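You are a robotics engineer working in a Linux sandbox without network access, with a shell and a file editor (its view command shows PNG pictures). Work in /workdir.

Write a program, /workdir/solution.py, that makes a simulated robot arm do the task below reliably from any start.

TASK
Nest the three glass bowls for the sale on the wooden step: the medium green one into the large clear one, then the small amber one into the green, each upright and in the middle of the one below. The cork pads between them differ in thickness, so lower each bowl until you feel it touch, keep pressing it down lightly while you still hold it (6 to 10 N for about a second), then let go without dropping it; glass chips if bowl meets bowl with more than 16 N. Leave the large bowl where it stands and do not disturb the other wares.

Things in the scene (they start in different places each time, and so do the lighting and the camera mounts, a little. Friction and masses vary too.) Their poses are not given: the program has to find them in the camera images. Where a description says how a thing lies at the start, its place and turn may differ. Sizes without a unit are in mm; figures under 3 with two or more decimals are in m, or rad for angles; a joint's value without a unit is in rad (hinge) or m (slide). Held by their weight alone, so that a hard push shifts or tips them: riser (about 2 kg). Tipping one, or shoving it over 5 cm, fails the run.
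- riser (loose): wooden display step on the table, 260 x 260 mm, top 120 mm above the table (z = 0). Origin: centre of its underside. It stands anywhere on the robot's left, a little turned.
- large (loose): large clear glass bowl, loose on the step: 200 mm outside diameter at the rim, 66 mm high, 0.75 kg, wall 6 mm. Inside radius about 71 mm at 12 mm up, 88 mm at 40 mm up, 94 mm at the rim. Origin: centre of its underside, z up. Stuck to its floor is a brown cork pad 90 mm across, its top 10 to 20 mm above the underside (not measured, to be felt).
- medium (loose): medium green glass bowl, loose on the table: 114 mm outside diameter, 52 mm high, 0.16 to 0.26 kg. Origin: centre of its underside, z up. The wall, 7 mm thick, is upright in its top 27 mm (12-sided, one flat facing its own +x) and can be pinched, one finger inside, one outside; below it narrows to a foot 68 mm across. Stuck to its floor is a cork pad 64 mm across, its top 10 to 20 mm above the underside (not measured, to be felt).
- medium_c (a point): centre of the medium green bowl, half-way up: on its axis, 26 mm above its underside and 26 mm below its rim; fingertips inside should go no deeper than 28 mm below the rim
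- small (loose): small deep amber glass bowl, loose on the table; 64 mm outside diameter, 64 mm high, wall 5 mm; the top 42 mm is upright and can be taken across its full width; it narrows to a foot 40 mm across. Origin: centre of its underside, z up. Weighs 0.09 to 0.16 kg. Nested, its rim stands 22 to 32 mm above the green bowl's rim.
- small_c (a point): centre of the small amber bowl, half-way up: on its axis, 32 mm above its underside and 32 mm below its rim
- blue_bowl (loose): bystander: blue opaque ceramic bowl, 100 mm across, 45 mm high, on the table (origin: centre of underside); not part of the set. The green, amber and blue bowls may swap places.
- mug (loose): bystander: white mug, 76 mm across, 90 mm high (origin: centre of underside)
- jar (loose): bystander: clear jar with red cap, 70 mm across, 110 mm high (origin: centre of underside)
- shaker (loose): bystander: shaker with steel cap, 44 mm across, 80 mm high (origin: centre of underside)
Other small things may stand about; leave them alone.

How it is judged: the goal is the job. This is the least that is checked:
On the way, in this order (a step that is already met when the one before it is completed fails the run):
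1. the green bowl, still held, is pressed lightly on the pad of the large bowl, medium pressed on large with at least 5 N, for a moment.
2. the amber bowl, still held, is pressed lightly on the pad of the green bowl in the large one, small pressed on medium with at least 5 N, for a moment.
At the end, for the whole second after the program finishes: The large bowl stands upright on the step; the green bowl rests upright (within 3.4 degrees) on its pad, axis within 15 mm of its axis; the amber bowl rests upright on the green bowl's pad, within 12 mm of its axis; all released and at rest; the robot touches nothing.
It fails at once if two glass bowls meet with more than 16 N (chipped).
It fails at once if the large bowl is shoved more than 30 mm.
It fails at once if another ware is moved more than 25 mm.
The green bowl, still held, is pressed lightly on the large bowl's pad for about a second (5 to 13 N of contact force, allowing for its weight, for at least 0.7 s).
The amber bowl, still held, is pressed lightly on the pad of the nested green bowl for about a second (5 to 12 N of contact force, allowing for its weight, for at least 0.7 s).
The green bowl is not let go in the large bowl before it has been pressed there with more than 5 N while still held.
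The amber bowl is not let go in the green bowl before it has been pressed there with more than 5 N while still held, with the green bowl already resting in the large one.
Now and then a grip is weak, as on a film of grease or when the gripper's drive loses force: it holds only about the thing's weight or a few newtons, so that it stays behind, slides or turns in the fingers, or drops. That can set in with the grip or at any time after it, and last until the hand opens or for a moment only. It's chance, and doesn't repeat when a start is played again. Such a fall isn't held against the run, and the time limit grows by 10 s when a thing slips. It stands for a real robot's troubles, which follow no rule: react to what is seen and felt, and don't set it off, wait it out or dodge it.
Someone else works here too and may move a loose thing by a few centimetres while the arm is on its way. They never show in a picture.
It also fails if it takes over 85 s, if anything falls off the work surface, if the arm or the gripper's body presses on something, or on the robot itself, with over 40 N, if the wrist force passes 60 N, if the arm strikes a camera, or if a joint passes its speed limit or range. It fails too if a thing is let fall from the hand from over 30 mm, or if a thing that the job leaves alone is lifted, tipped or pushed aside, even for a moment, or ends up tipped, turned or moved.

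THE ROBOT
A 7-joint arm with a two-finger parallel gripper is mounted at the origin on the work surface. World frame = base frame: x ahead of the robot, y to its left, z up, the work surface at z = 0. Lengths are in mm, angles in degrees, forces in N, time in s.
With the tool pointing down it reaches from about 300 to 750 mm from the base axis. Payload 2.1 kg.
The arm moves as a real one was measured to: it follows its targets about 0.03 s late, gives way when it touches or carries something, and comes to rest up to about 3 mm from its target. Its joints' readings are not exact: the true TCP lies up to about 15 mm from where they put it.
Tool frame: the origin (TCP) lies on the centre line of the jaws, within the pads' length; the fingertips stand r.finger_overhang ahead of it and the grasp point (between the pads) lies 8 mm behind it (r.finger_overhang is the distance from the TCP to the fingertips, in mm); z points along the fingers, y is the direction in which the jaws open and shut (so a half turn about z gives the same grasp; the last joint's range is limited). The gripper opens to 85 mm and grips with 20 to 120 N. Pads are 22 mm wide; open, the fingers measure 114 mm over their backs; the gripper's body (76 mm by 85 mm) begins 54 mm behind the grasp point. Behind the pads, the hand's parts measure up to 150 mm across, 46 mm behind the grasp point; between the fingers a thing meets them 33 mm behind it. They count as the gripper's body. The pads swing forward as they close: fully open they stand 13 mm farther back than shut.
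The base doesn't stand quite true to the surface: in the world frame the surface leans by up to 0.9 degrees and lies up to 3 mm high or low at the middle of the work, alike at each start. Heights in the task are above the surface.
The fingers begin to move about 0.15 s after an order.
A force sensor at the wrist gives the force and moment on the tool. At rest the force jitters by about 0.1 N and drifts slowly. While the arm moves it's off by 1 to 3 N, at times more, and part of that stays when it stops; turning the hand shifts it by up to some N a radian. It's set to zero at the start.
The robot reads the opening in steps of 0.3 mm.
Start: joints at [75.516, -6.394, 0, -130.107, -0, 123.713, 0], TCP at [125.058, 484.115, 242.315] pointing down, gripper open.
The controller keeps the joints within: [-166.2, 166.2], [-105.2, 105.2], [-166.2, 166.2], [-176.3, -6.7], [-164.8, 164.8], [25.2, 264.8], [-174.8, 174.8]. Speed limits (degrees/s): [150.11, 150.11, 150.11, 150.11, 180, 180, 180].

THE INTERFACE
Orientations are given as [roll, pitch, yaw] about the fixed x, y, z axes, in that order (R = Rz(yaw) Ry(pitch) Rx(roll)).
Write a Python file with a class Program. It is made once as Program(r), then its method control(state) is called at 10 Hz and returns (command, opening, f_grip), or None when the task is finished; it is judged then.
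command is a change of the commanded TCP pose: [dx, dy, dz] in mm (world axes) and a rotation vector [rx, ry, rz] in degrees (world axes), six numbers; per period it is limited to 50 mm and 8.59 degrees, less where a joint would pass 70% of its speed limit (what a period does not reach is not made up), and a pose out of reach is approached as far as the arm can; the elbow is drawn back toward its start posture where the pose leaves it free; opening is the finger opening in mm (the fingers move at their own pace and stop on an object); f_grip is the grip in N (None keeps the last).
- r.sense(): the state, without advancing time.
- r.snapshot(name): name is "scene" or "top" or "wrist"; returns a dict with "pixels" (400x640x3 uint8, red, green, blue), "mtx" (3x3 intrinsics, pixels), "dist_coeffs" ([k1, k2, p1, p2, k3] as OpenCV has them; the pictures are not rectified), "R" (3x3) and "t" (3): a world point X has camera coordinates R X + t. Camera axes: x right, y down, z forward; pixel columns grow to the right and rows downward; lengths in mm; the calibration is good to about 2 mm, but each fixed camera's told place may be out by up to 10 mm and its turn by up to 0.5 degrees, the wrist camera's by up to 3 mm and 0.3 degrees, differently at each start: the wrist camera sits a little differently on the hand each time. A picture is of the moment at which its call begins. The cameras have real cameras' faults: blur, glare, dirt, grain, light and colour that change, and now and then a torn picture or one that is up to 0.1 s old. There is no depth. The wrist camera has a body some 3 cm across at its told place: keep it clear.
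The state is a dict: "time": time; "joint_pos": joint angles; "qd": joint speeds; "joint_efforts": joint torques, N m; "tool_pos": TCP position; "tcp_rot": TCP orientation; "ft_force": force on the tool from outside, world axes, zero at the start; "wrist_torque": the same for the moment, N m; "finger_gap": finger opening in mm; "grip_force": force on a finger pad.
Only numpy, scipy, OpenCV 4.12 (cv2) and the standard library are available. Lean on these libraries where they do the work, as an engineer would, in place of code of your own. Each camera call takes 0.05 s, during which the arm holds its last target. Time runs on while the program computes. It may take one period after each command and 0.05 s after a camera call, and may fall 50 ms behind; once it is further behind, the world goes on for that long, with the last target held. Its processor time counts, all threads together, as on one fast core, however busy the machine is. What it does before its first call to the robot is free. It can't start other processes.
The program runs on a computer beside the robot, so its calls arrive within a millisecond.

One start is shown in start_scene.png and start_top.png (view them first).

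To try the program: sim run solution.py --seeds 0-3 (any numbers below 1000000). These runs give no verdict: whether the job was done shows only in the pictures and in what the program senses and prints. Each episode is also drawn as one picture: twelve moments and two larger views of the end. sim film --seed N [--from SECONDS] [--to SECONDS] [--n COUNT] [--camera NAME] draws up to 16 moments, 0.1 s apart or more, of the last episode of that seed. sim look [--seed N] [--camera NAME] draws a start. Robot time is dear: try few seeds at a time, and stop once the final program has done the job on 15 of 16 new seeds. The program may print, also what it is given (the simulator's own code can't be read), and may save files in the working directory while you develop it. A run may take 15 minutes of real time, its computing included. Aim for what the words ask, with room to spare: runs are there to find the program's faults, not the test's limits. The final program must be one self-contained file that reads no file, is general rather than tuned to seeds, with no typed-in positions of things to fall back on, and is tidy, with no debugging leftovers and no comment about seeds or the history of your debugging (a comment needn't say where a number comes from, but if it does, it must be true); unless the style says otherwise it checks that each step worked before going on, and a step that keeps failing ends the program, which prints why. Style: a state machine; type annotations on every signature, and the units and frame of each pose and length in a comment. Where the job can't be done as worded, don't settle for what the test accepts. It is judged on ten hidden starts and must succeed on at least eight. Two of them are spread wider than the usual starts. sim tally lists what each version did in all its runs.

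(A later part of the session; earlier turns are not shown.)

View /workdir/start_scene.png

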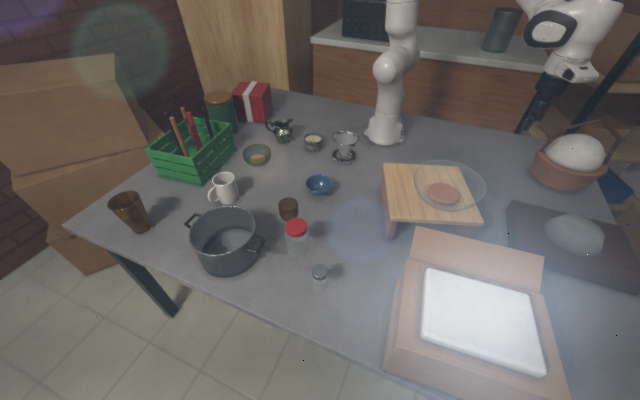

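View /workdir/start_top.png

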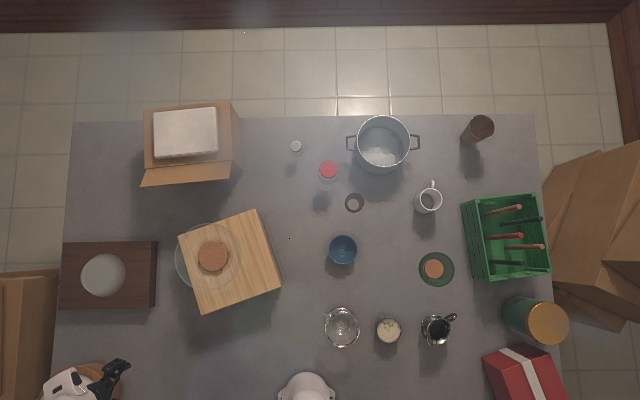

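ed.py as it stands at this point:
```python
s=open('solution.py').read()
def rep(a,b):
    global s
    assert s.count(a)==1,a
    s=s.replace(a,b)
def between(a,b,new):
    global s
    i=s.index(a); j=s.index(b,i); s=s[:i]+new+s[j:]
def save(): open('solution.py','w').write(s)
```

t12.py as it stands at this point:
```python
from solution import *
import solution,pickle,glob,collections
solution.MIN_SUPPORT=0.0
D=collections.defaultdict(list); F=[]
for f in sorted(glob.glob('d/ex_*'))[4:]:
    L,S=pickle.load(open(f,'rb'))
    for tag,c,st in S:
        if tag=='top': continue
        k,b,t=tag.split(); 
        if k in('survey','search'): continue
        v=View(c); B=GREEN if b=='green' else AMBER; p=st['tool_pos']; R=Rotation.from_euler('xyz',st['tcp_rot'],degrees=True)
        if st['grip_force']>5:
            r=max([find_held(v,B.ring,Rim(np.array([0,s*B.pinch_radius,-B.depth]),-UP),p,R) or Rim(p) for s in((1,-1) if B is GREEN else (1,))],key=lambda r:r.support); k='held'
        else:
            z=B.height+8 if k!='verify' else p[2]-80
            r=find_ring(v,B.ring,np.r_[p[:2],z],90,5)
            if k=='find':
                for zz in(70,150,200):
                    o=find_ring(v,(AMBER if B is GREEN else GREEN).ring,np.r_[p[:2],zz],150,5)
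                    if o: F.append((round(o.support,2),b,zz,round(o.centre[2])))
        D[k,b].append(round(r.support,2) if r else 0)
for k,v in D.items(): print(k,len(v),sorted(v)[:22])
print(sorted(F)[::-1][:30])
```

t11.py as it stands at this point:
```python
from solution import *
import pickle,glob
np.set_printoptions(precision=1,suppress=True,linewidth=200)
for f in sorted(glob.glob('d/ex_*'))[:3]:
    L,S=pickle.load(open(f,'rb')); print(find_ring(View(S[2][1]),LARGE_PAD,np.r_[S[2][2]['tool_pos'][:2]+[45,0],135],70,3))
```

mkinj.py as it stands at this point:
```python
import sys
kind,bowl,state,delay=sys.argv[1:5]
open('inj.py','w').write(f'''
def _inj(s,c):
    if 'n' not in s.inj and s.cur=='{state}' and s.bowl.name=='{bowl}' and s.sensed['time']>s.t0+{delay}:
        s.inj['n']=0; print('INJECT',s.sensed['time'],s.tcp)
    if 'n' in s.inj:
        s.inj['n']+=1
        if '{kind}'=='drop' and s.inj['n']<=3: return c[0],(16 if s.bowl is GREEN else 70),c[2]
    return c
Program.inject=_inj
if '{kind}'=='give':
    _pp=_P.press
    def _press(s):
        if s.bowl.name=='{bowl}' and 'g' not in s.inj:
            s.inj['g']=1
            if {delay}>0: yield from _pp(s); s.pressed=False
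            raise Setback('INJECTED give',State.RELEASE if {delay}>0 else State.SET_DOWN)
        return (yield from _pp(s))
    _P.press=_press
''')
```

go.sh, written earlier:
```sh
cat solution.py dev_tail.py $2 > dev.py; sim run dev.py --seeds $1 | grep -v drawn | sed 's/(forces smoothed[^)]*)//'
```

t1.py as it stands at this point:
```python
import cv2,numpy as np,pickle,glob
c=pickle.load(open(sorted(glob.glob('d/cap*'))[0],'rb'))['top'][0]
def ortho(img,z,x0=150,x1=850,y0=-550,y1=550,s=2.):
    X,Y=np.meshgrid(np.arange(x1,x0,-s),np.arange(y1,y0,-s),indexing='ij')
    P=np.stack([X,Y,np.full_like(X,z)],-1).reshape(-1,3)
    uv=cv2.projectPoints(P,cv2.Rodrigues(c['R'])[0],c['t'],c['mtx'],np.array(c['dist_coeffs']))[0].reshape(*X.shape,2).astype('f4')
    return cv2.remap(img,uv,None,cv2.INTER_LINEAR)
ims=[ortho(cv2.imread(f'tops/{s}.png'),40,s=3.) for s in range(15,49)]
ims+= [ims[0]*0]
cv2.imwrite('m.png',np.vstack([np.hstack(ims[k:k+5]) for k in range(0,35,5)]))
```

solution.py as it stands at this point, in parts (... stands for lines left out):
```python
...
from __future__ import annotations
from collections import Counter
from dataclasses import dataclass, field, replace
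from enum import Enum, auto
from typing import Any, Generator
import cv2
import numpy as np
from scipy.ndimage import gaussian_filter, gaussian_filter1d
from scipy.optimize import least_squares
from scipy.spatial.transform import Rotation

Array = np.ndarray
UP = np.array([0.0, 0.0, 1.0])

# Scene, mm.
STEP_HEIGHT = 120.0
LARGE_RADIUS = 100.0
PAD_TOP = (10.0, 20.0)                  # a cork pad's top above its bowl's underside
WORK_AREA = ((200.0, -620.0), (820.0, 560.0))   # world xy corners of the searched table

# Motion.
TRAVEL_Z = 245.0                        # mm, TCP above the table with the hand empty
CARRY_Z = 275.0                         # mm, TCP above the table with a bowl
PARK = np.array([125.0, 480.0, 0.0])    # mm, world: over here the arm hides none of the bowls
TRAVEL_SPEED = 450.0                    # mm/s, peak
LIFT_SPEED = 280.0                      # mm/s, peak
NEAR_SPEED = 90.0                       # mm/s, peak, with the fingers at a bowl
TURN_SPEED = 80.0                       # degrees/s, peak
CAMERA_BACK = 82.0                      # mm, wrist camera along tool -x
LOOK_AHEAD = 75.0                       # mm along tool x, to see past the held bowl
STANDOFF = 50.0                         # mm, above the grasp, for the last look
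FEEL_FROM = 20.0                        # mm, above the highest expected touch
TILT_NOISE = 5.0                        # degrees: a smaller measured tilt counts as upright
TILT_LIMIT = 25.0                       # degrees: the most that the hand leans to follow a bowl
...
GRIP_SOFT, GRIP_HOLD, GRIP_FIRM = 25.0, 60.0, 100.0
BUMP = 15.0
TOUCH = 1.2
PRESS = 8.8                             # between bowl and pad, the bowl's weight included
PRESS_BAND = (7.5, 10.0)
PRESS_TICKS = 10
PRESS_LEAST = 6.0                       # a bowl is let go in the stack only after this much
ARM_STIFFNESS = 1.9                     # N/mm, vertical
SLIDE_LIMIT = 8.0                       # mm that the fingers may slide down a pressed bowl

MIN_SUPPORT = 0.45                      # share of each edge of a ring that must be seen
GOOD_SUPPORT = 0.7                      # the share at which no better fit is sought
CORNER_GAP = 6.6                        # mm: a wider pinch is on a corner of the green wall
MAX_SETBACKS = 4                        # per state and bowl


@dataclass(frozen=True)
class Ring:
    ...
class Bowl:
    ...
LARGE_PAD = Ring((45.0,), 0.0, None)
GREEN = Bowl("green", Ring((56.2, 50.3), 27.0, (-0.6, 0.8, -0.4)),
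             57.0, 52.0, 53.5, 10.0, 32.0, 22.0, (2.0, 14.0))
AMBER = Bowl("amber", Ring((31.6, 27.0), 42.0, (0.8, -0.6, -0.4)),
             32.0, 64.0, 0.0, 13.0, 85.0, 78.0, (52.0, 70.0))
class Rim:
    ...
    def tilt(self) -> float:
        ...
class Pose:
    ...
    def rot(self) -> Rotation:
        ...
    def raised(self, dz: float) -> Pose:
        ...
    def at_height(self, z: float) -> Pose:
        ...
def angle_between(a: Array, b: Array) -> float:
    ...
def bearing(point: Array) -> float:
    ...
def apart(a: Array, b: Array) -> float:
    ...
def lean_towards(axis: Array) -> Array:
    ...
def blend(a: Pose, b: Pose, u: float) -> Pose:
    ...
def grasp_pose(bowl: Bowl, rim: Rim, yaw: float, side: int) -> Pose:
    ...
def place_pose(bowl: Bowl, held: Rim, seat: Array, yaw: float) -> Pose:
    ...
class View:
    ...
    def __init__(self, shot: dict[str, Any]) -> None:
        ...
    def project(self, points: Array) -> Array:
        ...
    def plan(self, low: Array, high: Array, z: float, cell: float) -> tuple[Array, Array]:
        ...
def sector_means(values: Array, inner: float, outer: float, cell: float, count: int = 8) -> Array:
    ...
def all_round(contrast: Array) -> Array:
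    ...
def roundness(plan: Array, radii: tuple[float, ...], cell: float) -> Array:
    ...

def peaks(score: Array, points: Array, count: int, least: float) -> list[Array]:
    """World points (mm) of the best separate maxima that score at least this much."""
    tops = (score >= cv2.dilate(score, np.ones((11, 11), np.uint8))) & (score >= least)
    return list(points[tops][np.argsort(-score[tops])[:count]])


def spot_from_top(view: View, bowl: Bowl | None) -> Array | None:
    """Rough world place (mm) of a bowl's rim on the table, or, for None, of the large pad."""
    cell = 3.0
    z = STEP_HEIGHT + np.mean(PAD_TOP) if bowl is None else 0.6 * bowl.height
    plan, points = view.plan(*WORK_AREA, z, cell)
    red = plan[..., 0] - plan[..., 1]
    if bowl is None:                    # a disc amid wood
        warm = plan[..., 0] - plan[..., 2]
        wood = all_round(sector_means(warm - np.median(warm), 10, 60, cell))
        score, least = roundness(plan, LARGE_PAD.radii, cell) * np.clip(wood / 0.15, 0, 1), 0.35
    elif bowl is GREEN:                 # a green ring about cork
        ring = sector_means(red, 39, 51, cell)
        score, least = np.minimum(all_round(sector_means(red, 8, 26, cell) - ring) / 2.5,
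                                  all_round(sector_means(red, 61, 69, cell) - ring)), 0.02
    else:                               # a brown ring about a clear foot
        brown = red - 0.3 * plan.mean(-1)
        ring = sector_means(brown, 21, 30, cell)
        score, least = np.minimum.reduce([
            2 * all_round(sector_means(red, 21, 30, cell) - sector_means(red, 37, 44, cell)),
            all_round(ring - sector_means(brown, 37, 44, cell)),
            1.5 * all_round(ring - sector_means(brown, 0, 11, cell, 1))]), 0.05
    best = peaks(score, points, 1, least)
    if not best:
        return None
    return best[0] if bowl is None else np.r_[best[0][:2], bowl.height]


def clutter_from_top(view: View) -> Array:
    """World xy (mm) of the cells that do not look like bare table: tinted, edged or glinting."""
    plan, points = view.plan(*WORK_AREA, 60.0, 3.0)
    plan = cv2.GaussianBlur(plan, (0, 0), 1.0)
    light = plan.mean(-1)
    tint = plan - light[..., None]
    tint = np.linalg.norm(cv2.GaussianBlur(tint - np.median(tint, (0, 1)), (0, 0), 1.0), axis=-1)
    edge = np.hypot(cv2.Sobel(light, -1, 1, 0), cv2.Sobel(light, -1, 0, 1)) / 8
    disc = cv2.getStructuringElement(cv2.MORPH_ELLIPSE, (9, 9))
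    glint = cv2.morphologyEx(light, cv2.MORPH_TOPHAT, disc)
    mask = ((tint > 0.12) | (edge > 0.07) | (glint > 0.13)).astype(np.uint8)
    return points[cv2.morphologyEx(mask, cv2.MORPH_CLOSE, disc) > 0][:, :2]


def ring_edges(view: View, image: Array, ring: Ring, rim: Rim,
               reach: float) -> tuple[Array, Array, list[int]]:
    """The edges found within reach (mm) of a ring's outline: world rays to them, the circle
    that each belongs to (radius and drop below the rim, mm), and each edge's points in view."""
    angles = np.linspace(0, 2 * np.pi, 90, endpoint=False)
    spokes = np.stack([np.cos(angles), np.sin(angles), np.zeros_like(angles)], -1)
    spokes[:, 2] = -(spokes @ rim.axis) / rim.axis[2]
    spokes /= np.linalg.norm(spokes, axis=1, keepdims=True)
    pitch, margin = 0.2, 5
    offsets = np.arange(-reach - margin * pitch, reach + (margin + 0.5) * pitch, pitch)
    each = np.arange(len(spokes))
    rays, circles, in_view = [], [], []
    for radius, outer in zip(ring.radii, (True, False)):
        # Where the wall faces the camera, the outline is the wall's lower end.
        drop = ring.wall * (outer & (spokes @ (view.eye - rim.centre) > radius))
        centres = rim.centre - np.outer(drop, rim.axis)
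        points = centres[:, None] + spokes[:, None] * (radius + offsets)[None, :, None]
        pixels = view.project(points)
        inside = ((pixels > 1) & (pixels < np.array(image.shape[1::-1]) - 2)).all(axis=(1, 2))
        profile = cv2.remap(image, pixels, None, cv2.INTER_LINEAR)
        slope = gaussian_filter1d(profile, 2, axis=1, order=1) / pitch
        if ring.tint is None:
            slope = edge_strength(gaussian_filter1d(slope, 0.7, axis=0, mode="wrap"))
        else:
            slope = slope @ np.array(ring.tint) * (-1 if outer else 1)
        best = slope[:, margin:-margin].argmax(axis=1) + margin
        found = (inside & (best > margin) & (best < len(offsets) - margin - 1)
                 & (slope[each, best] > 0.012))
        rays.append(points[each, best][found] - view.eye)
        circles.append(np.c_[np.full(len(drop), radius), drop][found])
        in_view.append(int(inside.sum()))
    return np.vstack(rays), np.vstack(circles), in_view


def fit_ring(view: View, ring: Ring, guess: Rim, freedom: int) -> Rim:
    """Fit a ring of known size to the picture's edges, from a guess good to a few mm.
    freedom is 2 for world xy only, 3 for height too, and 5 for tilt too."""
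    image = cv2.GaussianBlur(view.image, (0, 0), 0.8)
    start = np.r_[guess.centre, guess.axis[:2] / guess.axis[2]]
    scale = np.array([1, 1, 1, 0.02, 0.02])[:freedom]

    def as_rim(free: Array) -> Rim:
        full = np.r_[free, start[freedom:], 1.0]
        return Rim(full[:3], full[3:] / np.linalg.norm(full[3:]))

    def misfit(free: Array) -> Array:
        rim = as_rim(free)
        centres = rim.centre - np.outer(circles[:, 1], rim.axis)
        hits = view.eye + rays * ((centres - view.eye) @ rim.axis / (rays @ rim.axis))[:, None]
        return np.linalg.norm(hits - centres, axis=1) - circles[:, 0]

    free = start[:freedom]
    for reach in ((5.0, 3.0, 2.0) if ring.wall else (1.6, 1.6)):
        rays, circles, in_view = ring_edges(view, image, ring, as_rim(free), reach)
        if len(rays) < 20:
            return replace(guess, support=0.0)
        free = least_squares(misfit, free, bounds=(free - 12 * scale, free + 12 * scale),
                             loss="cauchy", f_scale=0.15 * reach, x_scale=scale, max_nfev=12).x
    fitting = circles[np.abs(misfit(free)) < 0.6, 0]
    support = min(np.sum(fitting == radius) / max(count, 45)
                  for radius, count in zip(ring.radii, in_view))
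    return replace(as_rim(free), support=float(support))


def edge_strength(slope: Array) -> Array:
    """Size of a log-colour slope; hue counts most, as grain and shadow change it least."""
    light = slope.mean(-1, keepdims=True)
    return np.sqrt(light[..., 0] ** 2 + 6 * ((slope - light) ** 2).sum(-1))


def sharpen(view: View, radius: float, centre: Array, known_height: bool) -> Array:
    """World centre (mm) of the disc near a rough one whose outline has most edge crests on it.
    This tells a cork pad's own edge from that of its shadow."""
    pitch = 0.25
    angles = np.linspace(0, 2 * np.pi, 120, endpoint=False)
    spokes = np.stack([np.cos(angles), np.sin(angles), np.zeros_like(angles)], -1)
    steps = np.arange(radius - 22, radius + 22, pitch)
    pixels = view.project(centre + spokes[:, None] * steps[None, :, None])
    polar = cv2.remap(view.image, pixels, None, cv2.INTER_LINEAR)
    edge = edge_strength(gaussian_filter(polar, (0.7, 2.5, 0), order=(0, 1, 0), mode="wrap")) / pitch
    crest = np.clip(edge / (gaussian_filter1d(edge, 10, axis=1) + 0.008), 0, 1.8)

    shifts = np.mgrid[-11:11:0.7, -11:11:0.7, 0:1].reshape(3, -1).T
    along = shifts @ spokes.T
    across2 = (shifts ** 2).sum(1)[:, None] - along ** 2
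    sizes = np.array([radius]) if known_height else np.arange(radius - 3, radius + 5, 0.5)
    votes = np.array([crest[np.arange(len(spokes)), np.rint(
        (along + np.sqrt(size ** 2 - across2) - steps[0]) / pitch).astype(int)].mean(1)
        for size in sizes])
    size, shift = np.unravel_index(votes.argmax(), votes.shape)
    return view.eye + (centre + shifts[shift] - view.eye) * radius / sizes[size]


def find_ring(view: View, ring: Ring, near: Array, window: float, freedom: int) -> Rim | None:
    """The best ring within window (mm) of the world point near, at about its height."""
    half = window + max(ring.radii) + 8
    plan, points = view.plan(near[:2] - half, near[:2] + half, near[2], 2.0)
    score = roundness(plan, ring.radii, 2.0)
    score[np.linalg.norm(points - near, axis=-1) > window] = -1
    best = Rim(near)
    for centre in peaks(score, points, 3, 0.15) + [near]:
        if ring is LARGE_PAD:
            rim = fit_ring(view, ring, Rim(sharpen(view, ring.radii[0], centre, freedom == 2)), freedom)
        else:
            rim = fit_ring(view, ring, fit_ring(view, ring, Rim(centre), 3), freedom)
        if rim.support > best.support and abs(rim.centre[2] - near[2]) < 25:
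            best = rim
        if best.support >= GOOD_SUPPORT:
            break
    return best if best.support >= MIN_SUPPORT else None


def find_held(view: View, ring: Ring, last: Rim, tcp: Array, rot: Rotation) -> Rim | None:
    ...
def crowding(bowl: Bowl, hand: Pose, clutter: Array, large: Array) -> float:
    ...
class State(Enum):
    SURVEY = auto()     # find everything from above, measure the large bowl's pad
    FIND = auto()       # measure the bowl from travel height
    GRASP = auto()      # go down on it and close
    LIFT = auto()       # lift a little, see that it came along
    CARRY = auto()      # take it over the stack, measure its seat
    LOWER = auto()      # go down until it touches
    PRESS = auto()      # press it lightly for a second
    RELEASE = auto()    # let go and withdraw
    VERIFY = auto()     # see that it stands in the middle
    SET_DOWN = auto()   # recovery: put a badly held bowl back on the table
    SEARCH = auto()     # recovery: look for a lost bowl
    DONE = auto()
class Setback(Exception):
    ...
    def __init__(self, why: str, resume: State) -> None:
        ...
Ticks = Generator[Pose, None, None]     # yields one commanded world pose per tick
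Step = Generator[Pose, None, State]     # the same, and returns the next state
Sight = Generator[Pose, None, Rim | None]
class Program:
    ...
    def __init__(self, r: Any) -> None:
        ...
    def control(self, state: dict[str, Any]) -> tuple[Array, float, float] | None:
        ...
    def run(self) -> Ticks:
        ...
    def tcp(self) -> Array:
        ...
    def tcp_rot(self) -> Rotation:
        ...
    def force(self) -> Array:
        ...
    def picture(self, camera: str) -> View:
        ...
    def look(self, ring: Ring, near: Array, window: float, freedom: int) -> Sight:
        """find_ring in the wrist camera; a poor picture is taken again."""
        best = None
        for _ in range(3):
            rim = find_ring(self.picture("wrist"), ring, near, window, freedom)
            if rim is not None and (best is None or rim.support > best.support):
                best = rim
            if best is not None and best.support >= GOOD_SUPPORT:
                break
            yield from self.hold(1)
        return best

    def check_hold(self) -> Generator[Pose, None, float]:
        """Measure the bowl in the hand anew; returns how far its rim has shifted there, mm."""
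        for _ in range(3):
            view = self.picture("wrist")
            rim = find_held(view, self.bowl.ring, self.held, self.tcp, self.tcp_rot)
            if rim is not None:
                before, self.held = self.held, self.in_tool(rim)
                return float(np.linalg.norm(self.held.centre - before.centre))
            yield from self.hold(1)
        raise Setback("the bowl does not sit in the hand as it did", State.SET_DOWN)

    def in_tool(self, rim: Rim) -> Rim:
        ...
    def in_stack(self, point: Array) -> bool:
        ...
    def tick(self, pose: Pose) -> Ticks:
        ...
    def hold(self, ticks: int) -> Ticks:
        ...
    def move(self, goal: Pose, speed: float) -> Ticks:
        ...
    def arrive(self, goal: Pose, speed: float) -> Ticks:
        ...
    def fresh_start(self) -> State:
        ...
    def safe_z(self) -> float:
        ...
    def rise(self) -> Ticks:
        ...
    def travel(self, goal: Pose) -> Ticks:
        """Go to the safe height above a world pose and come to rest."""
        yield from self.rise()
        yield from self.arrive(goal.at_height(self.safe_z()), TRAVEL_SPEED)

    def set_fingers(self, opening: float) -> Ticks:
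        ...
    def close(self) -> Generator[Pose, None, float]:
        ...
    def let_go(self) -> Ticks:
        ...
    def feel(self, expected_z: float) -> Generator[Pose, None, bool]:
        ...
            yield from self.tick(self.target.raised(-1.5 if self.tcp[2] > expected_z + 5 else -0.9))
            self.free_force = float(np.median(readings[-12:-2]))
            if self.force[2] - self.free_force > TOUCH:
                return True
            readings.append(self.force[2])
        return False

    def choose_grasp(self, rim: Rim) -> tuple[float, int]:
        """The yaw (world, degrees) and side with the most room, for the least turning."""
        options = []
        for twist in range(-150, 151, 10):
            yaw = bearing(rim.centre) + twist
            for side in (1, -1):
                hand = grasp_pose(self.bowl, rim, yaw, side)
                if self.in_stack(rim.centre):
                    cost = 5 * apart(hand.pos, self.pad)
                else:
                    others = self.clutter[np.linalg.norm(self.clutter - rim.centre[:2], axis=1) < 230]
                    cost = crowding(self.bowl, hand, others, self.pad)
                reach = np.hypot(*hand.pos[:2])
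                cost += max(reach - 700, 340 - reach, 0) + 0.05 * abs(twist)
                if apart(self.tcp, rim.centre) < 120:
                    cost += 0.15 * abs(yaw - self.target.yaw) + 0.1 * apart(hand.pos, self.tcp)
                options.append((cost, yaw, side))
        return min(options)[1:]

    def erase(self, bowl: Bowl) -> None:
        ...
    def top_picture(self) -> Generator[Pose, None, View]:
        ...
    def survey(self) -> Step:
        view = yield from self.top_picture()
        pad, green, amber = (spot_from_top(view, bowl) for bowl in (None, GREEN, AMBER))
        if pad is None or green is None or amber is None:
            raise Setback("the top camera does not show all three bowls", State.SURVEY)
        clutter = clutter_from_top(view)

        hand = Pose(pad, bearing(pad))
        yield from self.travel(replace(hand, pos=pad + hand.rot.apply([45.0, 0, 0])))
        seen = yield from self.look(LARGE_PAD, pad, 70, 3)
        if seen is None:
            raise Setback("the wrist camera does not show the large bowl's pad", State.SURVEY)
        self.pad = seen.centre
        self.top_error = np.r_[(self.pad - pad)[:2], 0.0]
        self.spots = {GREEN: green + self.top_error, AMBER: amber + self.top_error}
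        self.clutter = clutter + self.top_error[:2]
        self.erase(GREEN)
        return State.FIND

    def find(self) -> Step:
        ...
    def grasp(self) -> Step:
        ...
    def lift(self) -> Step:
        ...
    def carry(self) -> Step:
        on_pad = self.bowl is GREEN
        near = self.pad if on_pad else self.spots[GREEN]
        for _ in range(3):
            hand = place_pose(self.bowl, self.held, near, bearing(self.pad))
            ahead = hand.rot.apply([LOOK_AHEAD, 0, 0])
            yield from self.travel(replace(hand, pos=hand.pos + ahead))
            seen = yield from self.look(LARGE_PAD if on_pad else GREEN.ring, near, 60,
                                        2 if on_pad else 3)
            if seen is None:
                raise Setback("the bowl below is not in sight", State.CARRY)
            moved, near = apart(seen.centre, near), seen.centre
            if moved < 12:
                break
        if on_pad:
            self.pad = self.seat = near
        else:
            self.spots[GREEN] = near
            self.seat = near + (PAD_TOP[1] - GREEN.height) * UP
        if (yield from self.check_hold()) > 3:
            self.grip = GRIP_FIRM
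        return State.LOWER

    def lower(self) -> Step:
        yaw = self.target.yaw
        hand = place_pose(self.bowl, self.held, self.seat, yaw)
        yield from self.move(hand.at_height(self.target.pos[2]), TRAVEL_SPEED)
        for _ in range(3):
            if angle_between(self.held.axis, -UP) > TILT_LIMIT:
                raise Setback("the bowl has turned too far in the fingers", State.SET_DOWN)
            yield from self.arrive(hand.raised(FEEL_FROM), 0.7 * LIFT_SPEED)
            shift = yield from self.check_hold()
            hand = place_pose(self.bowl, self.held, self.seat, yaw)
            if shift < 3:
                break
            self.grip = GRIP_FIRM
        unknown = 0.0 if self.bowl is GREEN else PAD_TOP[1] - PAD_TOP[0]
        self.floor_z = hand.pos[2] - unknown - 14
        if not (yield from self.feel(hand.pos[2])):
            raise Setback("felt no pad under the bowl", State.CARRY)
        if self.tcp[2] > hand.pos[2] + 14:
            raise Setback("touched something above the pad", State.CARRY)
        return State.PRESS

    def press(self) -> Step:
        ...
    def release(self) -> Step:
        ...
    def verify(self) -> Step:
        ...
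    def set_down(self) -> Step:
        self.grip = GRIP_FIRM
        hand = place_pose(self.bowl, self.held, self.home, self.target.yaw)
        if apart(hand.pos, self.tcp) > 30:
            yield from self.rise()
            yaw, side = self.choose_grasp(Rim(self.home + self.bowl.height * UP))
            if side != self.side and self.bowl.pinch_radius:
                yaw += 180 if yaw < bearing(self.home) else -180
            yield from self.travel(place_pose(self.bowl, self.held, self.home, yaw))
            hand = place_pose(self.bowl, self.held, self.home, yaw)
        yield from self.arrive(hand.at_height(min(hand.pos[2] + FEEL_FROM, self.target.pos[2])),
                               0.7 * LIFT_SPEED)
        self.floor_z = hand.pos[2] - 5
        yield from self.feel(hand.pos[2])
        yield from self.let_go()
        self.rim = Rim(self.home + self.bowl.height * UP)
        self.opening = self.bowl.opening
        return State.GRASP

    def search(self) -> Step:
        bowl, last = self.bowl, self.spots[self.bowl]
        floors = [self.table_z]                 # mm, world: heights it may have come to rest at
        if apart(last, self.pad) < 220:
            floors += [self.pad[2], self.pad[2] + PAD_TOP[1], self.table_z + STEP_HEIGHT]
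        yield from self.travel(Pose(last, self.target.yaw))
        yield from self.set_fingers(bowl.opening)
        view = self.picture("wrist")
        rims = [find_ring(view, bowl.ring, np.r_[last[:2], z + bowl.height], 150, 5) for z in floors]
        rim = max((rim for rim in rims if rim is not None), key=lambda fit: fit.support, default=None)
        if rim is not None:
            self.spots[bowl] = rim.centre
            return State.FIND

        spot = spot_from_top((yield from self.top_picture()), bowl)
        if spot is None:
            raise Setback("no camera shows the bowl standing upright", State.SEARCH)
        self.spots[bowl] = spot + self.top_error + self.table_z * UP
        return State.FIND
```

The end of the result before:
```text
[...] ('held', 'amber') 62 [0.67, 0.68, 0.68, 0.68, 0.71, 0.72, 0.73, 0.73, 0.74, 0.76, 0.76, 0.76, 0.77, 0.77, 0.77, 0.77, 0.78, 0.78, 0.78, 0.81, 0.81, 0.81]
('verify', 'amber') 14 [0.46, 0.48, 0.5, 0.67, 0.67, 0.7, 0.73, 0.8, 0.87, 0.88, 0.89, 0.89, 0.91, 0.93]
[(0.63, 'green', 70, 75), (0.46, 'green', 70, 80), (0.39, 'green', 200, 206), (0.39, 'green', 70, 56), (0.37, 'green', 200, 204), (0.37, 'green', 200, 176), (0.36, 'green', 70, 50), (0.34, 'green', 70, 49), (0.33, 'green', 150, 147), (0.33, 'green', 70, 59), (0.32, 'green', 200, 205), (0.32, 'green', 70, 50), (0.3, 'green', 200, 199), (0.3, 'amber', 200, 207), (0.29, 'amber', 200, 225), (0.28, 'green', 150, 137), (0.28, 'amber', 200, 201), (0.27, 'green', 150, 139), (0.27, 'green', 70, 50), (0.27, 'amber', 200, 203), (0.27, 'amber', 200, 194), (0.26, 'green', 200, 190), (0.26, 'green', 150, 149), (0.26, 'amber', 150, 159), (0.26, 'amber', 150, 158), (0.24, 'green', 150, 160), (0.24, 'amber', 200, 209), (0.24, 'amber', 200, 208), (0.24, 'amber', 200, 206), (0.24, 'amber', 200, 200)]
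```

```bash
cd /workdir; python3 - <<'E'
import ed; from ed import *
rep('slope = gaussian_filter1d(profile, 2, axis=1, order=1) / pitch','''slope = gaussian_filter(profile, (0.8, 2.5, 0), order=(0, 1, 0),
                                mode=("wrap", "nearest", "nearest")) / pitch''')
rep('edge_strength(gaussian_filter1d(slope, 0.7, axis=0, mode="wrap"))','edge_strength(slope)')
rep('''    angles = np.linspace(0, 2 * np.pi, 90, endpoint=False)
    spokes = np.stack([np.cos(angles), np.sin(angles), np.zeros_like(angles)], -1)
''','''    spokes = SPOKES.copy()
''')
rep('''    angles = np.linspace(0, 2 * np.pi, 120, endpoint=False)
    spokes = np.stack([np.cos(angles), np.sin(angles), np.zeros_like(angles)], -1)
''','')
i=ed.s.index('def sharpen'); j=ed.s.index('def find_ring'); ed.s=ed.s[:i]+ed.s[i:j].replace('spokes','SPOKES')+ed.s[j:]
rep('''UP = np.array([0.0, 0.0, 1.0])
''','''UP = np.array([0.0, 0.0, 1.0])
SPOKES = np.array([[np.cos(a), np.sin(a), 0.0] for a in np.radians(np.arange(0, 360, 3))])
''')
rep('max(count, 45)','max(count, len(SPOKES) / 2)')
rep('GOOD_SUPPORT = 0.7 ','GOOD_SUPPORT = 0.65')
save()
E
python3 t12.py; python3 t11.py
```

```text
('find', 'green') 16 [0.13, 0.9, 0.9, 0.91, 0.91, 0.91, 0.91, 0.92, 0.92, 0.93, 0.95, 0.96, 0.97, 0.98, 1.0, 1.0]
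('grasp', 'green') 46 [0.04, 0.12, 0.28, 0.71, 0.71, 0.72, 0.73, 0.73, 0.78, 0.78, 0.78, 0.78, 0.79, 0.81, 0.81, 0.82, 0.82, 0.83, 0.84, 0.84, 0.85, 0.85]
('held', 'green') 94 [0.57, 0.62, 0.63, 0.65, 0.65, 0.66, 0.66, 0.66, 0.68, 0.68, 0.68, 0.68, 0.69, 0.69, 0.69, 0.69, 0.69, 0.69, 0.69, 0.69, 0.7, 0.7]
('verify', 'green') 13 [0.79, 0.82, 0.82, 0.84, 0.88, 0.88, 0.88, 0.89, 0.89, 0.92, 0.92, 0.93, 0.93]
('find', 'amber') 25 [0.03, 0.08, 0.1, 0.13, 0.18, 0.19, 0.19, 0.2, 0.23, 0.23, 0.27, 0.28, 0.58, 0.62, 0.68, 0.68, 0.7, 0.74, 0.76, 0.78, 0.78, 0.82]
('grasp', 'amber') 56 [0.17, 0.17, 0.18, 0.18, 0.19, 0.19, 0.2, 0.2, 0.2, 0.2, 0.2, 0.21, 0.21, 0.21, 0.22, 0.22, 0.22, 0.23, 0.23, 0.23, 0.24, 0.25]
('held', 'amber') 62 [0.65, 0.67, 0.69, 0.69, 0.7, 0.71, 0.74, 0.75, 0.76, 0.76, 0.77, 0.78, 0.78, 0.79, 0.79, 0.8, 0.82, 0.82, 0.82, 0.83, 0.83, 0.84]
('verify', 'amber') 14 [0.48, 0.53, 0.64, 0.67, 0.78, 0.79, 0.85, 0.88, 0.89, 0.92, 0.93, 0.97, 0.97, 0.97]
[(0.62, 'green', 70, 75), (0.48, 'green', 70, 81), (0.38, 'green', 70, 56), (0.36, 'green', 200, 186), (0.35, 'green', 200, 205), (0.35, 'green', 200, 176), (0.34, 'green', 200, 207), (0.33, 'green', 150, 149), (0.33, 'green', 70, 50), (0.32, 'green', 70, 58), (0.32, 'green', 70, 49), (0.3, 'green', 200, 201), (0.3, 'green', 70, 50), (0.3, 'amber', 200, 219), (0.29, 'green', 200, 203), (0.27, 'green', 200, 200), (0.25, 'green', 150, 137), (0.25, 'amber', 200, 218), (0.25, 'amber', 200, 200), (0.23, 'green', 150, 161), (0.22, 'green', 150, 129), (0.22, 'green', 70, 47), (0.21, 'amber', 200, 197), (0.2, 'green', 150, 158), (0.2, 'green', 70, 49), (0.2, 'amber', 200, 198), (0.2, 'amber', 150, 152), (0.19, 'green', 200, 212), (0.19, 'green', 150, 126), (0.19, 'amber', 200, 205)]
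Rim(centre=array([422.4, 139. , 140.2]), axis=array([0., 0., 1.]), support=0.6916666666666667)
Rim(centre=array([538.6, 192.6, 146.5]), axis=array([0., 0., 1.]), support=0.9666666666666667)
Rim(centre=array([502.9, 300.6, 140.7]), axis=array([0., 0., 1.]), support=0.95)
```

```bash
cd /workdir; t(){ python3 mkinj.py $2 $3 $4 $5; echo "== $*"; sh go.sh $1 inj.py; }
t 31 drop green lower 1.5; t 32 drop amber lower 1.2; t 33 give green none 1;  t 47 give amber none 0
```

```text
== 31 drop green lower 1.5
seed 31: ran (51.96 s, 0.76 s of it while the program computed)
  peaks : {'wrist_N': 8.4, 'joint_speed': 0.51}; upsets: ['medium was moved 18 mm at 4.8 s']
  printed:
    INJECT 16.7833 [471.8 407.2 205.8]
    17.0 s, LOWER, green: touched something above the pad
    17.4 s, CARRY, green: the bowl slipped out of the fingers
    32.8 s: the green bowl is nested, 0.8 mm off centre, tilted 1.7 degrees
    50.6 s: the amber bowl is nested, 1.0 mm off centre, tilted 2.8 degrees
    Both bowls are nested.
    survey@0.0 (0.99 z141) find@2.4 (0.92 z57) grasp@4.6 (0.89 z58) (0.81 z58) (0.95 z58) (0.93 z58) (h0.84 d4.0) [gap 7.0 tw 5 1 c[ 1.  50.3 -9.4] t1.6] lift@10.7 (h0.81 d0.5) carry@11.5 (0.86 z141) (h0.76 d3.7) lower@15.2 (h0.80 d0.1) carry@17.0 search@17.4 find@18.8 (0.88 z193) grasp@20.2 (0.81 z193) (0.91 z193) (h0.79 d3.6) [gap 5.6 tw 62 -1 c[ -3.6 -55.2 -11.3] t0.5] lift@23.6 (h0.83 d0.2) carry@24.3 (0.90 z141) (h0.81 d0.2) lower@26.4 (h0.78 d0.1) [touch +1.2] press@29.4 release@30.9 [w 2.4] verify@31.9 (0.86 z193) find@32.8 (0.68 z73) grasp@35.4 (0.77 z74) (0.97 z74) (h0.93 d3.4) [gap 61.0 tw 10 -1 c[ -0.2  -2.5 -13. ] t2.1] lift@38.7 (h0.94 d0.1) carry@39.4 (0.95 z192) (h0.87 d0.2) lower@43.4 (h0.88 d0.4) [touch -8.1] press@47.3 release@48.7 [w 1.7] verify@49.7 (0.78 z216)
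1 run
== 32 drop amber lower 1.2
seed 32: ran (45.38 s, 1.02 s of it while the program computed)
  peaks : {'wrist_N': 8.17, 'joint_speed': 0.4}
  printed:
    17.5 s: the green bowl is nested, 0.9 mm off centre, tilted 1.8 degrees
    INJECT 28.9167 [497.8 217.1 231.3]
    29.9 s, LOWER, amber: the bowl slipped out of the fingers
    44.0 s: the amber bowl is nested, 1.4 mm off centre, tilted 2.2 degrees
    Both bowls are nested.
    survey@0.0 (0.87 z145) find@2.2 (1.00 z61) grasp@4.2 (0.87 z61) (0.96 z61) (h0.80 d2.5) [gap 5.3 tw -15 -1 c[  2.7 -52.5 -10.7] t1.8] lift@7.5 (h0.80 d0.4) carry@8.3 (0.78 z145) (h0.88 d0.2) lower@11.2 (h0.83 d0.3) [touch -0.5] press@14.4 release@15.7 [w 3.2] verify@16.7 (0.88 z196) find@17.5 (0.59 z69) grasp@19.9 (0.95 z70) (0.93 z70) (h0.94 d1.2) [gap 61.9 tw 20 -1 c[ -0.1  -0.2 -12.8] t2.2] lift@23.2 (h0.96 d0.1) carry@24.0 (0.99 z196) (h0.63 d0.7) lower@27.7 search@29.9 find@31.4 (0.90 z219) grasp@32.1 (0.93 z219) (0.83 z219) (h0.85 d0.2) [gap 61.9 tw 0 -1 c[ -0.4  -0.1 -12.4] t2.2] lift@34.8 (h0.84 d0.1) carry@35.5 (1.00 z196) (h0.67 d0.3) lower@36.8 (h0.93 d0.6) [touch -8.7] press@40.8 release@42.2 [w 1.7] verify@43.2 (0.90 z219)
1 run
== 33 give green none 1
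seed 33: ran (49.72 s, 0.17 s of it while the program computed)
  peaks : {'wrist_N': 7.68, 'joint_speed': 0.41}; upsets: ['medium was moved 18 mm at 4.5 s']
  printed:
    18.5 s, PRESS, green: INJECTED give
    31.4 s: the green bowl is nested, 0.7 mm off centre, tilted 1.6 degrees
    48.4 s: the amber bowl is nested, 1.3 mm off centre, tilted 1.9 degrees
    Both bowls are nested.
    survey@0.0 (0.88 z142) find@2.3 (0.93 z58) grasp@4.1 (0.78 z59) (0.78 z59) (0.95 z59) (0.94 z58) (h0.85 d0.9) [gap 5.6 tw -10 -1 c[  0.7 -53.   -9.9] t1.6] lift@10.4 (h0.83 d0.1) carry@11.1 (0.73 z142) (h0.80 d0.1) lower@14.1 (h0.76 d0.2) [touch +0.8] press@17.2 release@18.5 [w 2.7] find@19.5 (0.90 z194) grasp@20.3 (0.82 z194) (0.94 z194) (h0.78 d0.4) [gap 5.6 tw 7 -1 c[ -0.  -53.  -10.5] t1.6] lift@23.2 (h0.78 d0.2) carry@23.8 (0.78 z142) (h0.78 d0.1) lower@25.2 (h0.77 d0.1) [touch +0.6] press@28.3 release@29.6 [w 2.7] verify@30.6 (0.88 z194) find@31.4 (0.66 z72) grasp@33.7 (0.90 z73) (0.80 z73) (h0.84 d0.7) [gap 62.7 tw -30 -1 c[  0.8  -0.2 -13.1] t2.1] lift@36.9 (h0.97 d0.1) carry@37.7 (1.00 z194) (h0.93 d0.5) lower@41.6 (h0.89 d0.2) [touch -5.8] press@45.2 release@46.6 [w 1.7] verify@47.6 (0.82 z219)
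1 run
== 47 give amber none 0
seed 47: ran (55.12 s, 0.57 s of it while the program computed)
  peaks : {'wrist_N': 7.65, 'joint_speed': 0.4}
  printed:
    19.6 s: the green bowl is nested, 0.3 mm off centre, tilted 1.7 degrees
    32.9 s, PRESS, amber: INJECTED give
    53.8 s: the amber bowl is nested, 1.5 mm off centre, tilted 2.0 degrees
    Both bowls are nested.
    survey@0.0 (0.99 z139) find@2.6 (0.97 z57) grasp@4.4 (0.69 z58) (0.80 z58) (0.85 z58) (h0.66 d2.5) [gap 5.6 tw 20 -1 c[  1.8 -52.5 -10.6] t1.1] lift@9.8 (h0.73 d0.2) carry@10.6 (0.93 z139) (h0.76 d0.2) lower@13.2 (h0.78 d0.2) [touch -0.1] press@16.4 release@17.8 [w 3.1] verify@18.8 (0.88 z191) find@19.6 (0.88 z69) grasp@21.6 (0.98 z70) (0.89 z70) (h0.87 d0.6) [gap 62.7 tw 70 -1 c[ -0.6  -0.2 -12.7] t1.6] lift@24.9 (h0.88 d0.1) carry@25.7 (0.99 z190) (h0.65 d1.1) lower@29.4 (h0.72 d1.3) [touch -4.0] press@32.9 set_down@32.9 grasp@39.5 (0.97 z70) (0.93 z70) (h0.89 d0.7) [gap 62.7 tw 70 -1 c[ -0.5  -0.1 -12.6] t1.5] lift@42.5 (h0.85 d0.1) carry@43.2 (1.00 z190) (h0.62 d1.4) lower@47.0 (h0.77 d1.5) [touch -4.0] press@50.7 release@52.0 [w 2.2] verify@53.0 (0.90 z217)
1 run
```

```bash
cd /workdir; python3 - <<'E'
import ed; from ed import *
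rep('''def choose_grasp(self, rim: Rim) -> tuple[float, int]:''','''def choose_grasp(self, rim: Rim, sides: tuple[int, ...] = (1, -1)) -> tuple[float, int]:''')
rep('''        options = []
        for twist''','''        options = []
        others = self.clutter[np.linalg.norm(self.clutter - rim.centre[:2], axis=1) < 230]
        for twist''')
rep('''                    others = self.clutter[np.linalg.norm(self.clutter - rim.centre[:2], axis=1) < 230]
''','')
rep('for side in (1, -1):','for side in sides:')
rep('max(reach - 700, 340 - reach, 0)','max(reach - REACH[1], REACH[0] - reach, 0)')
between('''            yaw, side = self.choose_grasp(Rim(self.home''','''        yield from self.arrive(hand.at_height(min''','''            yaw, _ = self.choose_grasp(rim, (self.side,))
            hand = place_pose(self.bowl, self.held, self.home, yaw)
            yield from self.travel(hand)
''')
rep('''        self.grip = GRIP_FIRM
        hand = place_pose(self.bowl, self.held, self.home, self.target.yaw)
        if apart(hand.pos, self.tcp) > 30:
            yield from self.rise()
''','''        self.grip = GRIP_FIRM
        rim = Rim(self.home + self.bowl.height * UP)
        hand = place_pose(self.bowl, self.held, self.home, self.target.yaw)
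        if apart(hand.pos, self.tcp) > 30:
''')
rep('''        self.rim = Rim(self.home + self.bowl.height * UP)
        self.opening = self.bowl.opening
''','''        self.rim, self.opening = rim, self.bowl.opening
''')
rep('''        """Go to the safe height above a world pose and come to rest."""
        yield from self.rise()
        yield from self.arrive(goal.at_height(self.safe_z()), TRAVEL_SPEED)
''','''        """Go to the safe height above a world pose, or as near as is in easy reach, and rest."""
        yield from self.rise()
        reach = np.hypot(*goal.pos[:2])
        goal = replace(goal, pos=goal.pos * np.clip(reach, *REACH) / reach)
        yield from self.arrive(goal.at_height(self.safe_z()), TRAVEL_SPEED)
''')
rep('''TRAVEL_SPEED = 450''','''REACH = (330.0, 720.0)                  # mm from the base axis: easy reach at those heights
TRAVEL_SPEED = 450''')
rep('''        for _ in range(3):
            hand = place_pose(self.bowl, self.held, near, bearing(self.pad))
''','''        far = np.hypot(*near[:2]) + LOOK_AHEAD > REACH[1]
        yaw = bearing(near) + (90.0 * self.side if far else 0.0)
        for _ in range(3):
            hand = place_pose(self.bowl, self.held, near, yaw)
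''')
save()
E
for s in $(seq 49 130); do p=$(sim look --seed $s --camera top | awk '{print $2}'); mv $p tops/$s.png; done
cat > t13.py <<'E'
from solution import *
import solution,pickle,glob
c=pickle.load(open(sorted(glob.glob('d/cap*'))[0],'rb'))['top'][0]
pk=solution.peaks; last={}
def spy(sc,P,n,l):
    i=np.unravel_index(sc.argmax(),sc.shape); m=np.linalg.norm(P-P[i],axis=-1)>60; j=np.unravel_index(np.where(m,sc,-1).argmax(),sc.shape)
    last['r']=(float(sc[i]),float(sc[j]),P[i][:2],P[j][:2]); return pk(sc,P,n,l)
solution.peaks=spy; R={0:[],1:[],2:[]}; G=[]
for s in range(1,131):
    c['pixels']=cv2.imread(f'tops/{s}.png')[...,::-1]; v=View(c); ps=[]
    for k,b in enumerate((None,GREEN,AMBER)):
        ps.append(spot_from_top(v,b)); R[k].append((round(last['r'][0]/max(last['r'][1],1e-3),2),round(last['r'][0],3),s,last['r'][2],last['r'][3]))
    if all(p is not None for p in ps): G.append([s]+[np.hypot(*p[:2]) for p in ps]+[apart(ps[0],ps[1]),apart(ps[0],ps[2]),apart(ps[1],ps[2])])
for k in R: print(k,min(r[1] for r in R[k]),*sorted(R[k],key=lambda r:r[0])[:6],sep='\n')
G=np.array(G); print(len(G),G.min(0),G[G.argmin(0),0],G.max(0),G[G.argmax(0),0],sep='\n')
E
python3 t13.py
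```

```text
0
0.553
(1.11, 0.655, 111, array([530., 130.]), array([ 563., -101.]))
(1.31, 0.731, 47, array([488., 202.]), array([536., -32.]))
(1.39, 0.559, 2, array([539., 175.]), array([368., 469.]))
(1.46, 0.725, 8, array([446., 235.]), array([ 224., -395.]))
(1.46, 0.677, 106, array([533., 193.]), array([ 656., -128.]))
(1.47, 0.697, 7, array([470., 244.]), array([353., 478.]))
1
0.041
(1.86, 0.088, 80, array([ 581., -224.]), array([ 578., -620.]))
(1.86, 0.074, 115, array([ 503., -203.]), array([ 581., -620.]))
(2.04, 0.139, 42, array([ 482., -137.]), array([ 557., -617.]))
(2.62, 0.115, 36, array([ 428., -389.]), array([ 578., -617.]))
(2.63, 0.144, 38, array([ 473., -155.]), array([ 566., -620.]))
(2.88, 0.128, 41, array([ 563., -104.]), array([ 593., -620.]))
2
0.096
(3.47, 0.231, 120, array([ 551., -398.]), array([326., 487.]))
(4.08, 0.235, 65, array([ 389., -323.]), array([464., 559.]))
(4.3, 0.288, 51, array([ 578., -254.]), array([377., 451.]))
(4.47, 0.298, 57, array([ 497., -320.]), array([ 200., -410.]))
(4.53, 0.096, 123, array([ 551., -260.]), array([449., 496.]))
(4.55, 0.246, 3, array([ 563., -425.]), array([ 200., -449.]))
130
[  1.         402.58787861 424.28763828 415.03011939 179.42407865
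 198.36330306 118.33849754]
[  1.  29. 125.  35.  65. 100.  51.]
[130.         645.97523172 727.90177909 727.00068776 788.28674986
 760.98948744 453.98237851]
[130.  69.  69.  90. 117.  95.  74.]
```

```bash
cd /workdir; python3 - <<'E'
import ed; from ed import *
between('def spot_from_top','    cell = 3.0','''def spot_from_top(view: View, bowl: Bowl | None) -> Array | None:
    """Rough world place (mm) of a bowl's rim on the table, or, for None, of the large pad."""
''')
rep('''        wood = all_round(sector_means(warm - np.median(warm), 10, 60, cell))
''','''        warm -= np.median(warm)
        wood = np.minimum(all_round(sector_means(warm, 10, 42, cell)),
                          all_round(sector_means(warm, 46, 62, cell)))
''')
rep('''    best = peaks(score, points, 1, least)
''','''    score[np.linalg.norm(points[..., :2], axis=-1) > REACH[1] + 80] = 0
    best = peaks(score, points, 1, least)
''')
save()
E
python3 t13.py | head -24
```

```text
0
0.373
(1.23, 0.373, 56, array([455., 460.]), array([389., 451.]))
(1.39, 0.559, 2, array([539., 175.]), array([368., 469.]))
(1.47, 0.697, 7, array([470., 244.]), array([353., 478.]))
(1.59, 0.677, 106, array([533., 193.]), array([386., 505.]))
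(1.6, 0.655, 30, array([488., 145.]), array([458., 469.]))
(1.64, 0.715, 50, array([503., 211.]), array([350., 457.]))
1
0.041
(2.72, 0.088, 80, array([ 581., -224.]), array([ 497., -617.]))
(4.54, 0.115, 36, array([ 428., -389.]), array([ 506., -617.]))
(4.89, 0.139, 42, array([ 482., -137.]), array([ 476., -620.]))
(5.86, 0.104, 69, array([ 665., -296.]), array([ 200., -494.]))
(6.08, 0.106, 111, array([ 572., -113.]), array([ 497., -620.]))
(6.26, 0.066, 112, array([ 557., -380.]), array([ 230., -431.]))
2
0.096
(3.47, 0.231, 120, array([ 551., -398.]), array([326., 487.]))
(4.08, 0.235, 65, array([ 389., -323.]), array([464., 559.]))
(4.3, 0.288, 51, array([ 578., -254.]), array([377., 451.]))
(4.47, 0.298, 57, array([ 497., -320.]), array([ 200., -410.]))
(4.53, 0.096, 123, array([ 551., -260.]), array([449., 496.]))
(4.55, 0.246, 3, array([ 563., -425.]), array([ 200., -449.]))
```

View /workdir/tops/56.png

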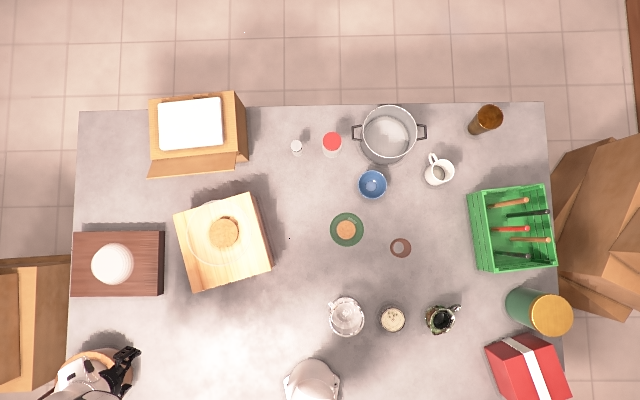

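```bash
cd /workdir; python3 - <<'E'
import ed; from ed import *
between('def spot_from_top','    cell = 3.0','''def spots_from_top(view: View, bowl: Bowl | None) -> list[Array]:
    """Rough world places (mm), likeliest first, of a bowl's rim on the table, or, for None,
    of the large bowl's pad."""
''')
between('        wood = np.minimum','    elif bowl is GREEN','''        cork = np.clip(all_round(sector_means(warm, 10, 42, cell)) / 0.12, 0, 1)
        wood = np.clip(0.75 + 2 * all_round(sector_means(warm, 46, 62, cell)), 0.5, 1)
        score, least = roundness(plan, LARGE_PAD.radii, cell) * cork * wood, 0.3
''')
between('    best = peaks(score, points, 1, least)','def clutter_from_top','''    return [np.r_[spot[:2], z if bowl is None else bowl.height]
            for spot in peaks(score, points, 3, least)]


''')
between('        pad, green, amber = (','        self.erase(GREEN)','''        pads, greens, ambers = (spots_from_top(view, bowl) for bowl in (None, GREEN, AMBER))
        if not (pads and greens and ambers):
            raise Setback("the top camera does not show all three bowls", State.SURVEY)
        for pad in (pad for pad in pads if apart(pad, greens[0]) > LARGE_RADIUS):
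            hand = Pose(pad, bearing(pad))
            yield from self.travel(replace(hand, pos=pad + hand.rot.apply([45.0, 0, 0])))
            seen = yield from self.look(LARGE_PAD, pad, 70, 3)
            if seen is not None:
                break
        else:
            raise Setback("the wrist camera does not show the large bowl's pad", State.SURVEY)
        self.pad = seen.centre
        self.top_error = np.r_[(self.pad - pad)[:2], 0.0]
        self.spots = {GREEN: greens[0] + self.top_error, AMBER: ambers[0] + self.top_error}
        self.clutter = clutter_from_top(view) + self.top_error[:2]
''')
rep('''        spot = spot_from_top((yield from self.top_picture()), bowl)
        if spot is None:''','''        spots = spots_from_top((yield from self.top_picture()), bowl)
        if not spots:''')
rep('= spot + self.top_error + self','= spots[0] + self.top_error + self')
save()
E
sed -i 's/ps.append(spot_from_top(v,b))/ps.append((spots_from_top(v,b)+[None])[0])/' t13.py; python3 t13.py | sed -n '1,8p;25,30p'; sh go.sh 56; sh go.sh 69; sh go.sh 90
```

```text
0
0.553
(1.08, 0.559, 32, array([488., 190.]), array([ 551., -104.]))
(1.08, 0.655, 111, array([530., 130.]), array([ 569., -101.]))
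(1.12, 0.559, 2, array([539., 175.]), array([ 623., -170.]))
(1.12, 0.637, 64, array([524., 241.]), array([ 233., -257.]))
(1.14, 0.677, 106, array([533., 193.]), array([ 662., -131.]))
(1.15, 0.67, 98, array([404., 208.]), array([572., -89.]))
130
[  1.         402.58787861 424.28763828 415.03011939 179.42407865
 198.36330306 118.33849754]
[  1.  29. 125.  35.  65. 100.  51.]
[130.         645.97523172 727.90177909 727.00068776 788.28674986
 760.98948744 453.98237851]
seed 56: ran (36.82 s, 0.27 s of it while the program computed)
  peaks : {'wrist_N': 9.03, 'joint_speed': 0.42}
  printed:
    18.4 s: the green bowl is nested, 1.0 mm off centre, tilted 1.5 degrees
    35.5 s: the amber bowl is nested, 0.6 mm off centre, tilted 1.9 degrees
    Both bowls are nested.
    survey@0.0 (0.81 z141) find@2.6 (0.90 z58) grasp@4.4 (0.79 z58) (0.95 z58) (h0.76 d5.5) [gap 6.4 tw -6 1 c[ -4.6  51.4 -10.5] t1.5] lift@7.8 (h0.79 d0.2) carry@8.5 (0.70 z141) (h0.81 d0.1) lower@11.9 (h0.73 d0.1) [touch -0.4] press@15.1 release@16.6 [w 3.4] verify@17.6 (0.91 z193) find@18.4 (0.72 z69) grasp@21.1 (0.95 z70) (0.98 z70) (h1.00 d2.1) [gap 62.2 tw -0 -1 c[  0.   -1.3 -13.1] t1.9] lift@24.4 (h0.94 d1.7) carry@25.1 (0.99 z192) (h0.86 d0.1) lower@28.9 (h0.88 d0.0) [touch -3.7] press@32.4 release@33.7 [w 1.3] verify@34.7 (0.81 z220)
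1 run
seed 69: ran (40.63 s, 0.23 s of it while the program computed)
  peaks : {'wrist_N': 8.21, 'joint_speed': 0.63}; upsets: ['medium was moved 24 mm at 3.9 s']
  printed:
    22.9 s: the green bowl is nested, 1.0 mm off centre, tilted 1.6 degrees
    39.3 s: the amber bowl is nested, 2.6 mm off centre, tilted 1.8 degrees
    Both bowls are nested.
    survey@0.0 (0.99 z147) find@2.4 (0.90 z64) grasp@4.9 (0.81 z64) (0.94 z64) (0.93 z64) (h0.81 d1.9) [gap 5.3 tw 74 1 c[ 0.9 51.7 -8.9] t0.8] lift@11.7 (h0.82 d0.7) carry@12.4 (0.92 z147) (h0.82 d0.2) lower@16.4 (h0.78 d0.1) [touch +0.8] press@19.5 release@21.1 [w 2.3] verify@22.1 (0.93 z199) find@22.9 (0.72 z71) grasp@25.2 (0.89 z72) (0.95 z72) (h0.93 d1.5) [gap 61.0 tw 60 -1 c[ -0.4  -0.9 -12.9] t1.6] lift@28.5 (h0.93 d0.0) carry@29.3 (1.00 z198) (h0.72 d0.3) lower@32.9 (h0.65 d0.2) [touch +0.1] press@35.9 release@37.3 [w 1.8] verify@38.3 (0.88 z230)
1 run
seed 90: ran (39.8 s, 0.2 s of it while the program computed)
  peaks : {'wrist_N': 8.22, 'joint_speed': 0.4}; upsets: ['medium was moved 30 mm at 3.4 s']
  printed:
    20.8 s: the green bowl is nested, 0.4 mm off centre, tilted 1.4 degrees
    38.5 s: the amber bowl is nested, 0.8 mm off centre, tilted 2.0 degrees
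    Both bowls are nested.
    survey@0.0 (0.93 z136) find@2.2 (1.00 z56) grasp@4.3 (0.84 z56) (0.99 z56) (0.98 z56) (h0.89 d5.0) [gap 5.6 tw 8 1 c[ 4.5 52.1 -9.4] t1.5] lift@10.1 (h0.89 d0.4) carry@10.8 (0.97 z136) (h0.84 d0.2) lower@14.5 (h0.82 d0.1) [touch +0.5] press@17.6 release@19.0 [w 2.7] verify@20.0 (0.93 z188) find@20.8 (0.68 z73) grasp@23.8 (0.88 z73) (0.98 z73) (h0.87 d1.6) [gap 62.4 tw 20 -1 c[  0.   -0.5 -13.5] t2.0] lift@27.0 (h0.81 d0.0) carry@27.8 (0.98 z187) (h0.92 d0.2) lower@31.9 (h0.89 d0.1) [touch -3.1] press@35.2 release@36.6 [w 1.5] verify@37.6 (0.86 z216)
1 run
```

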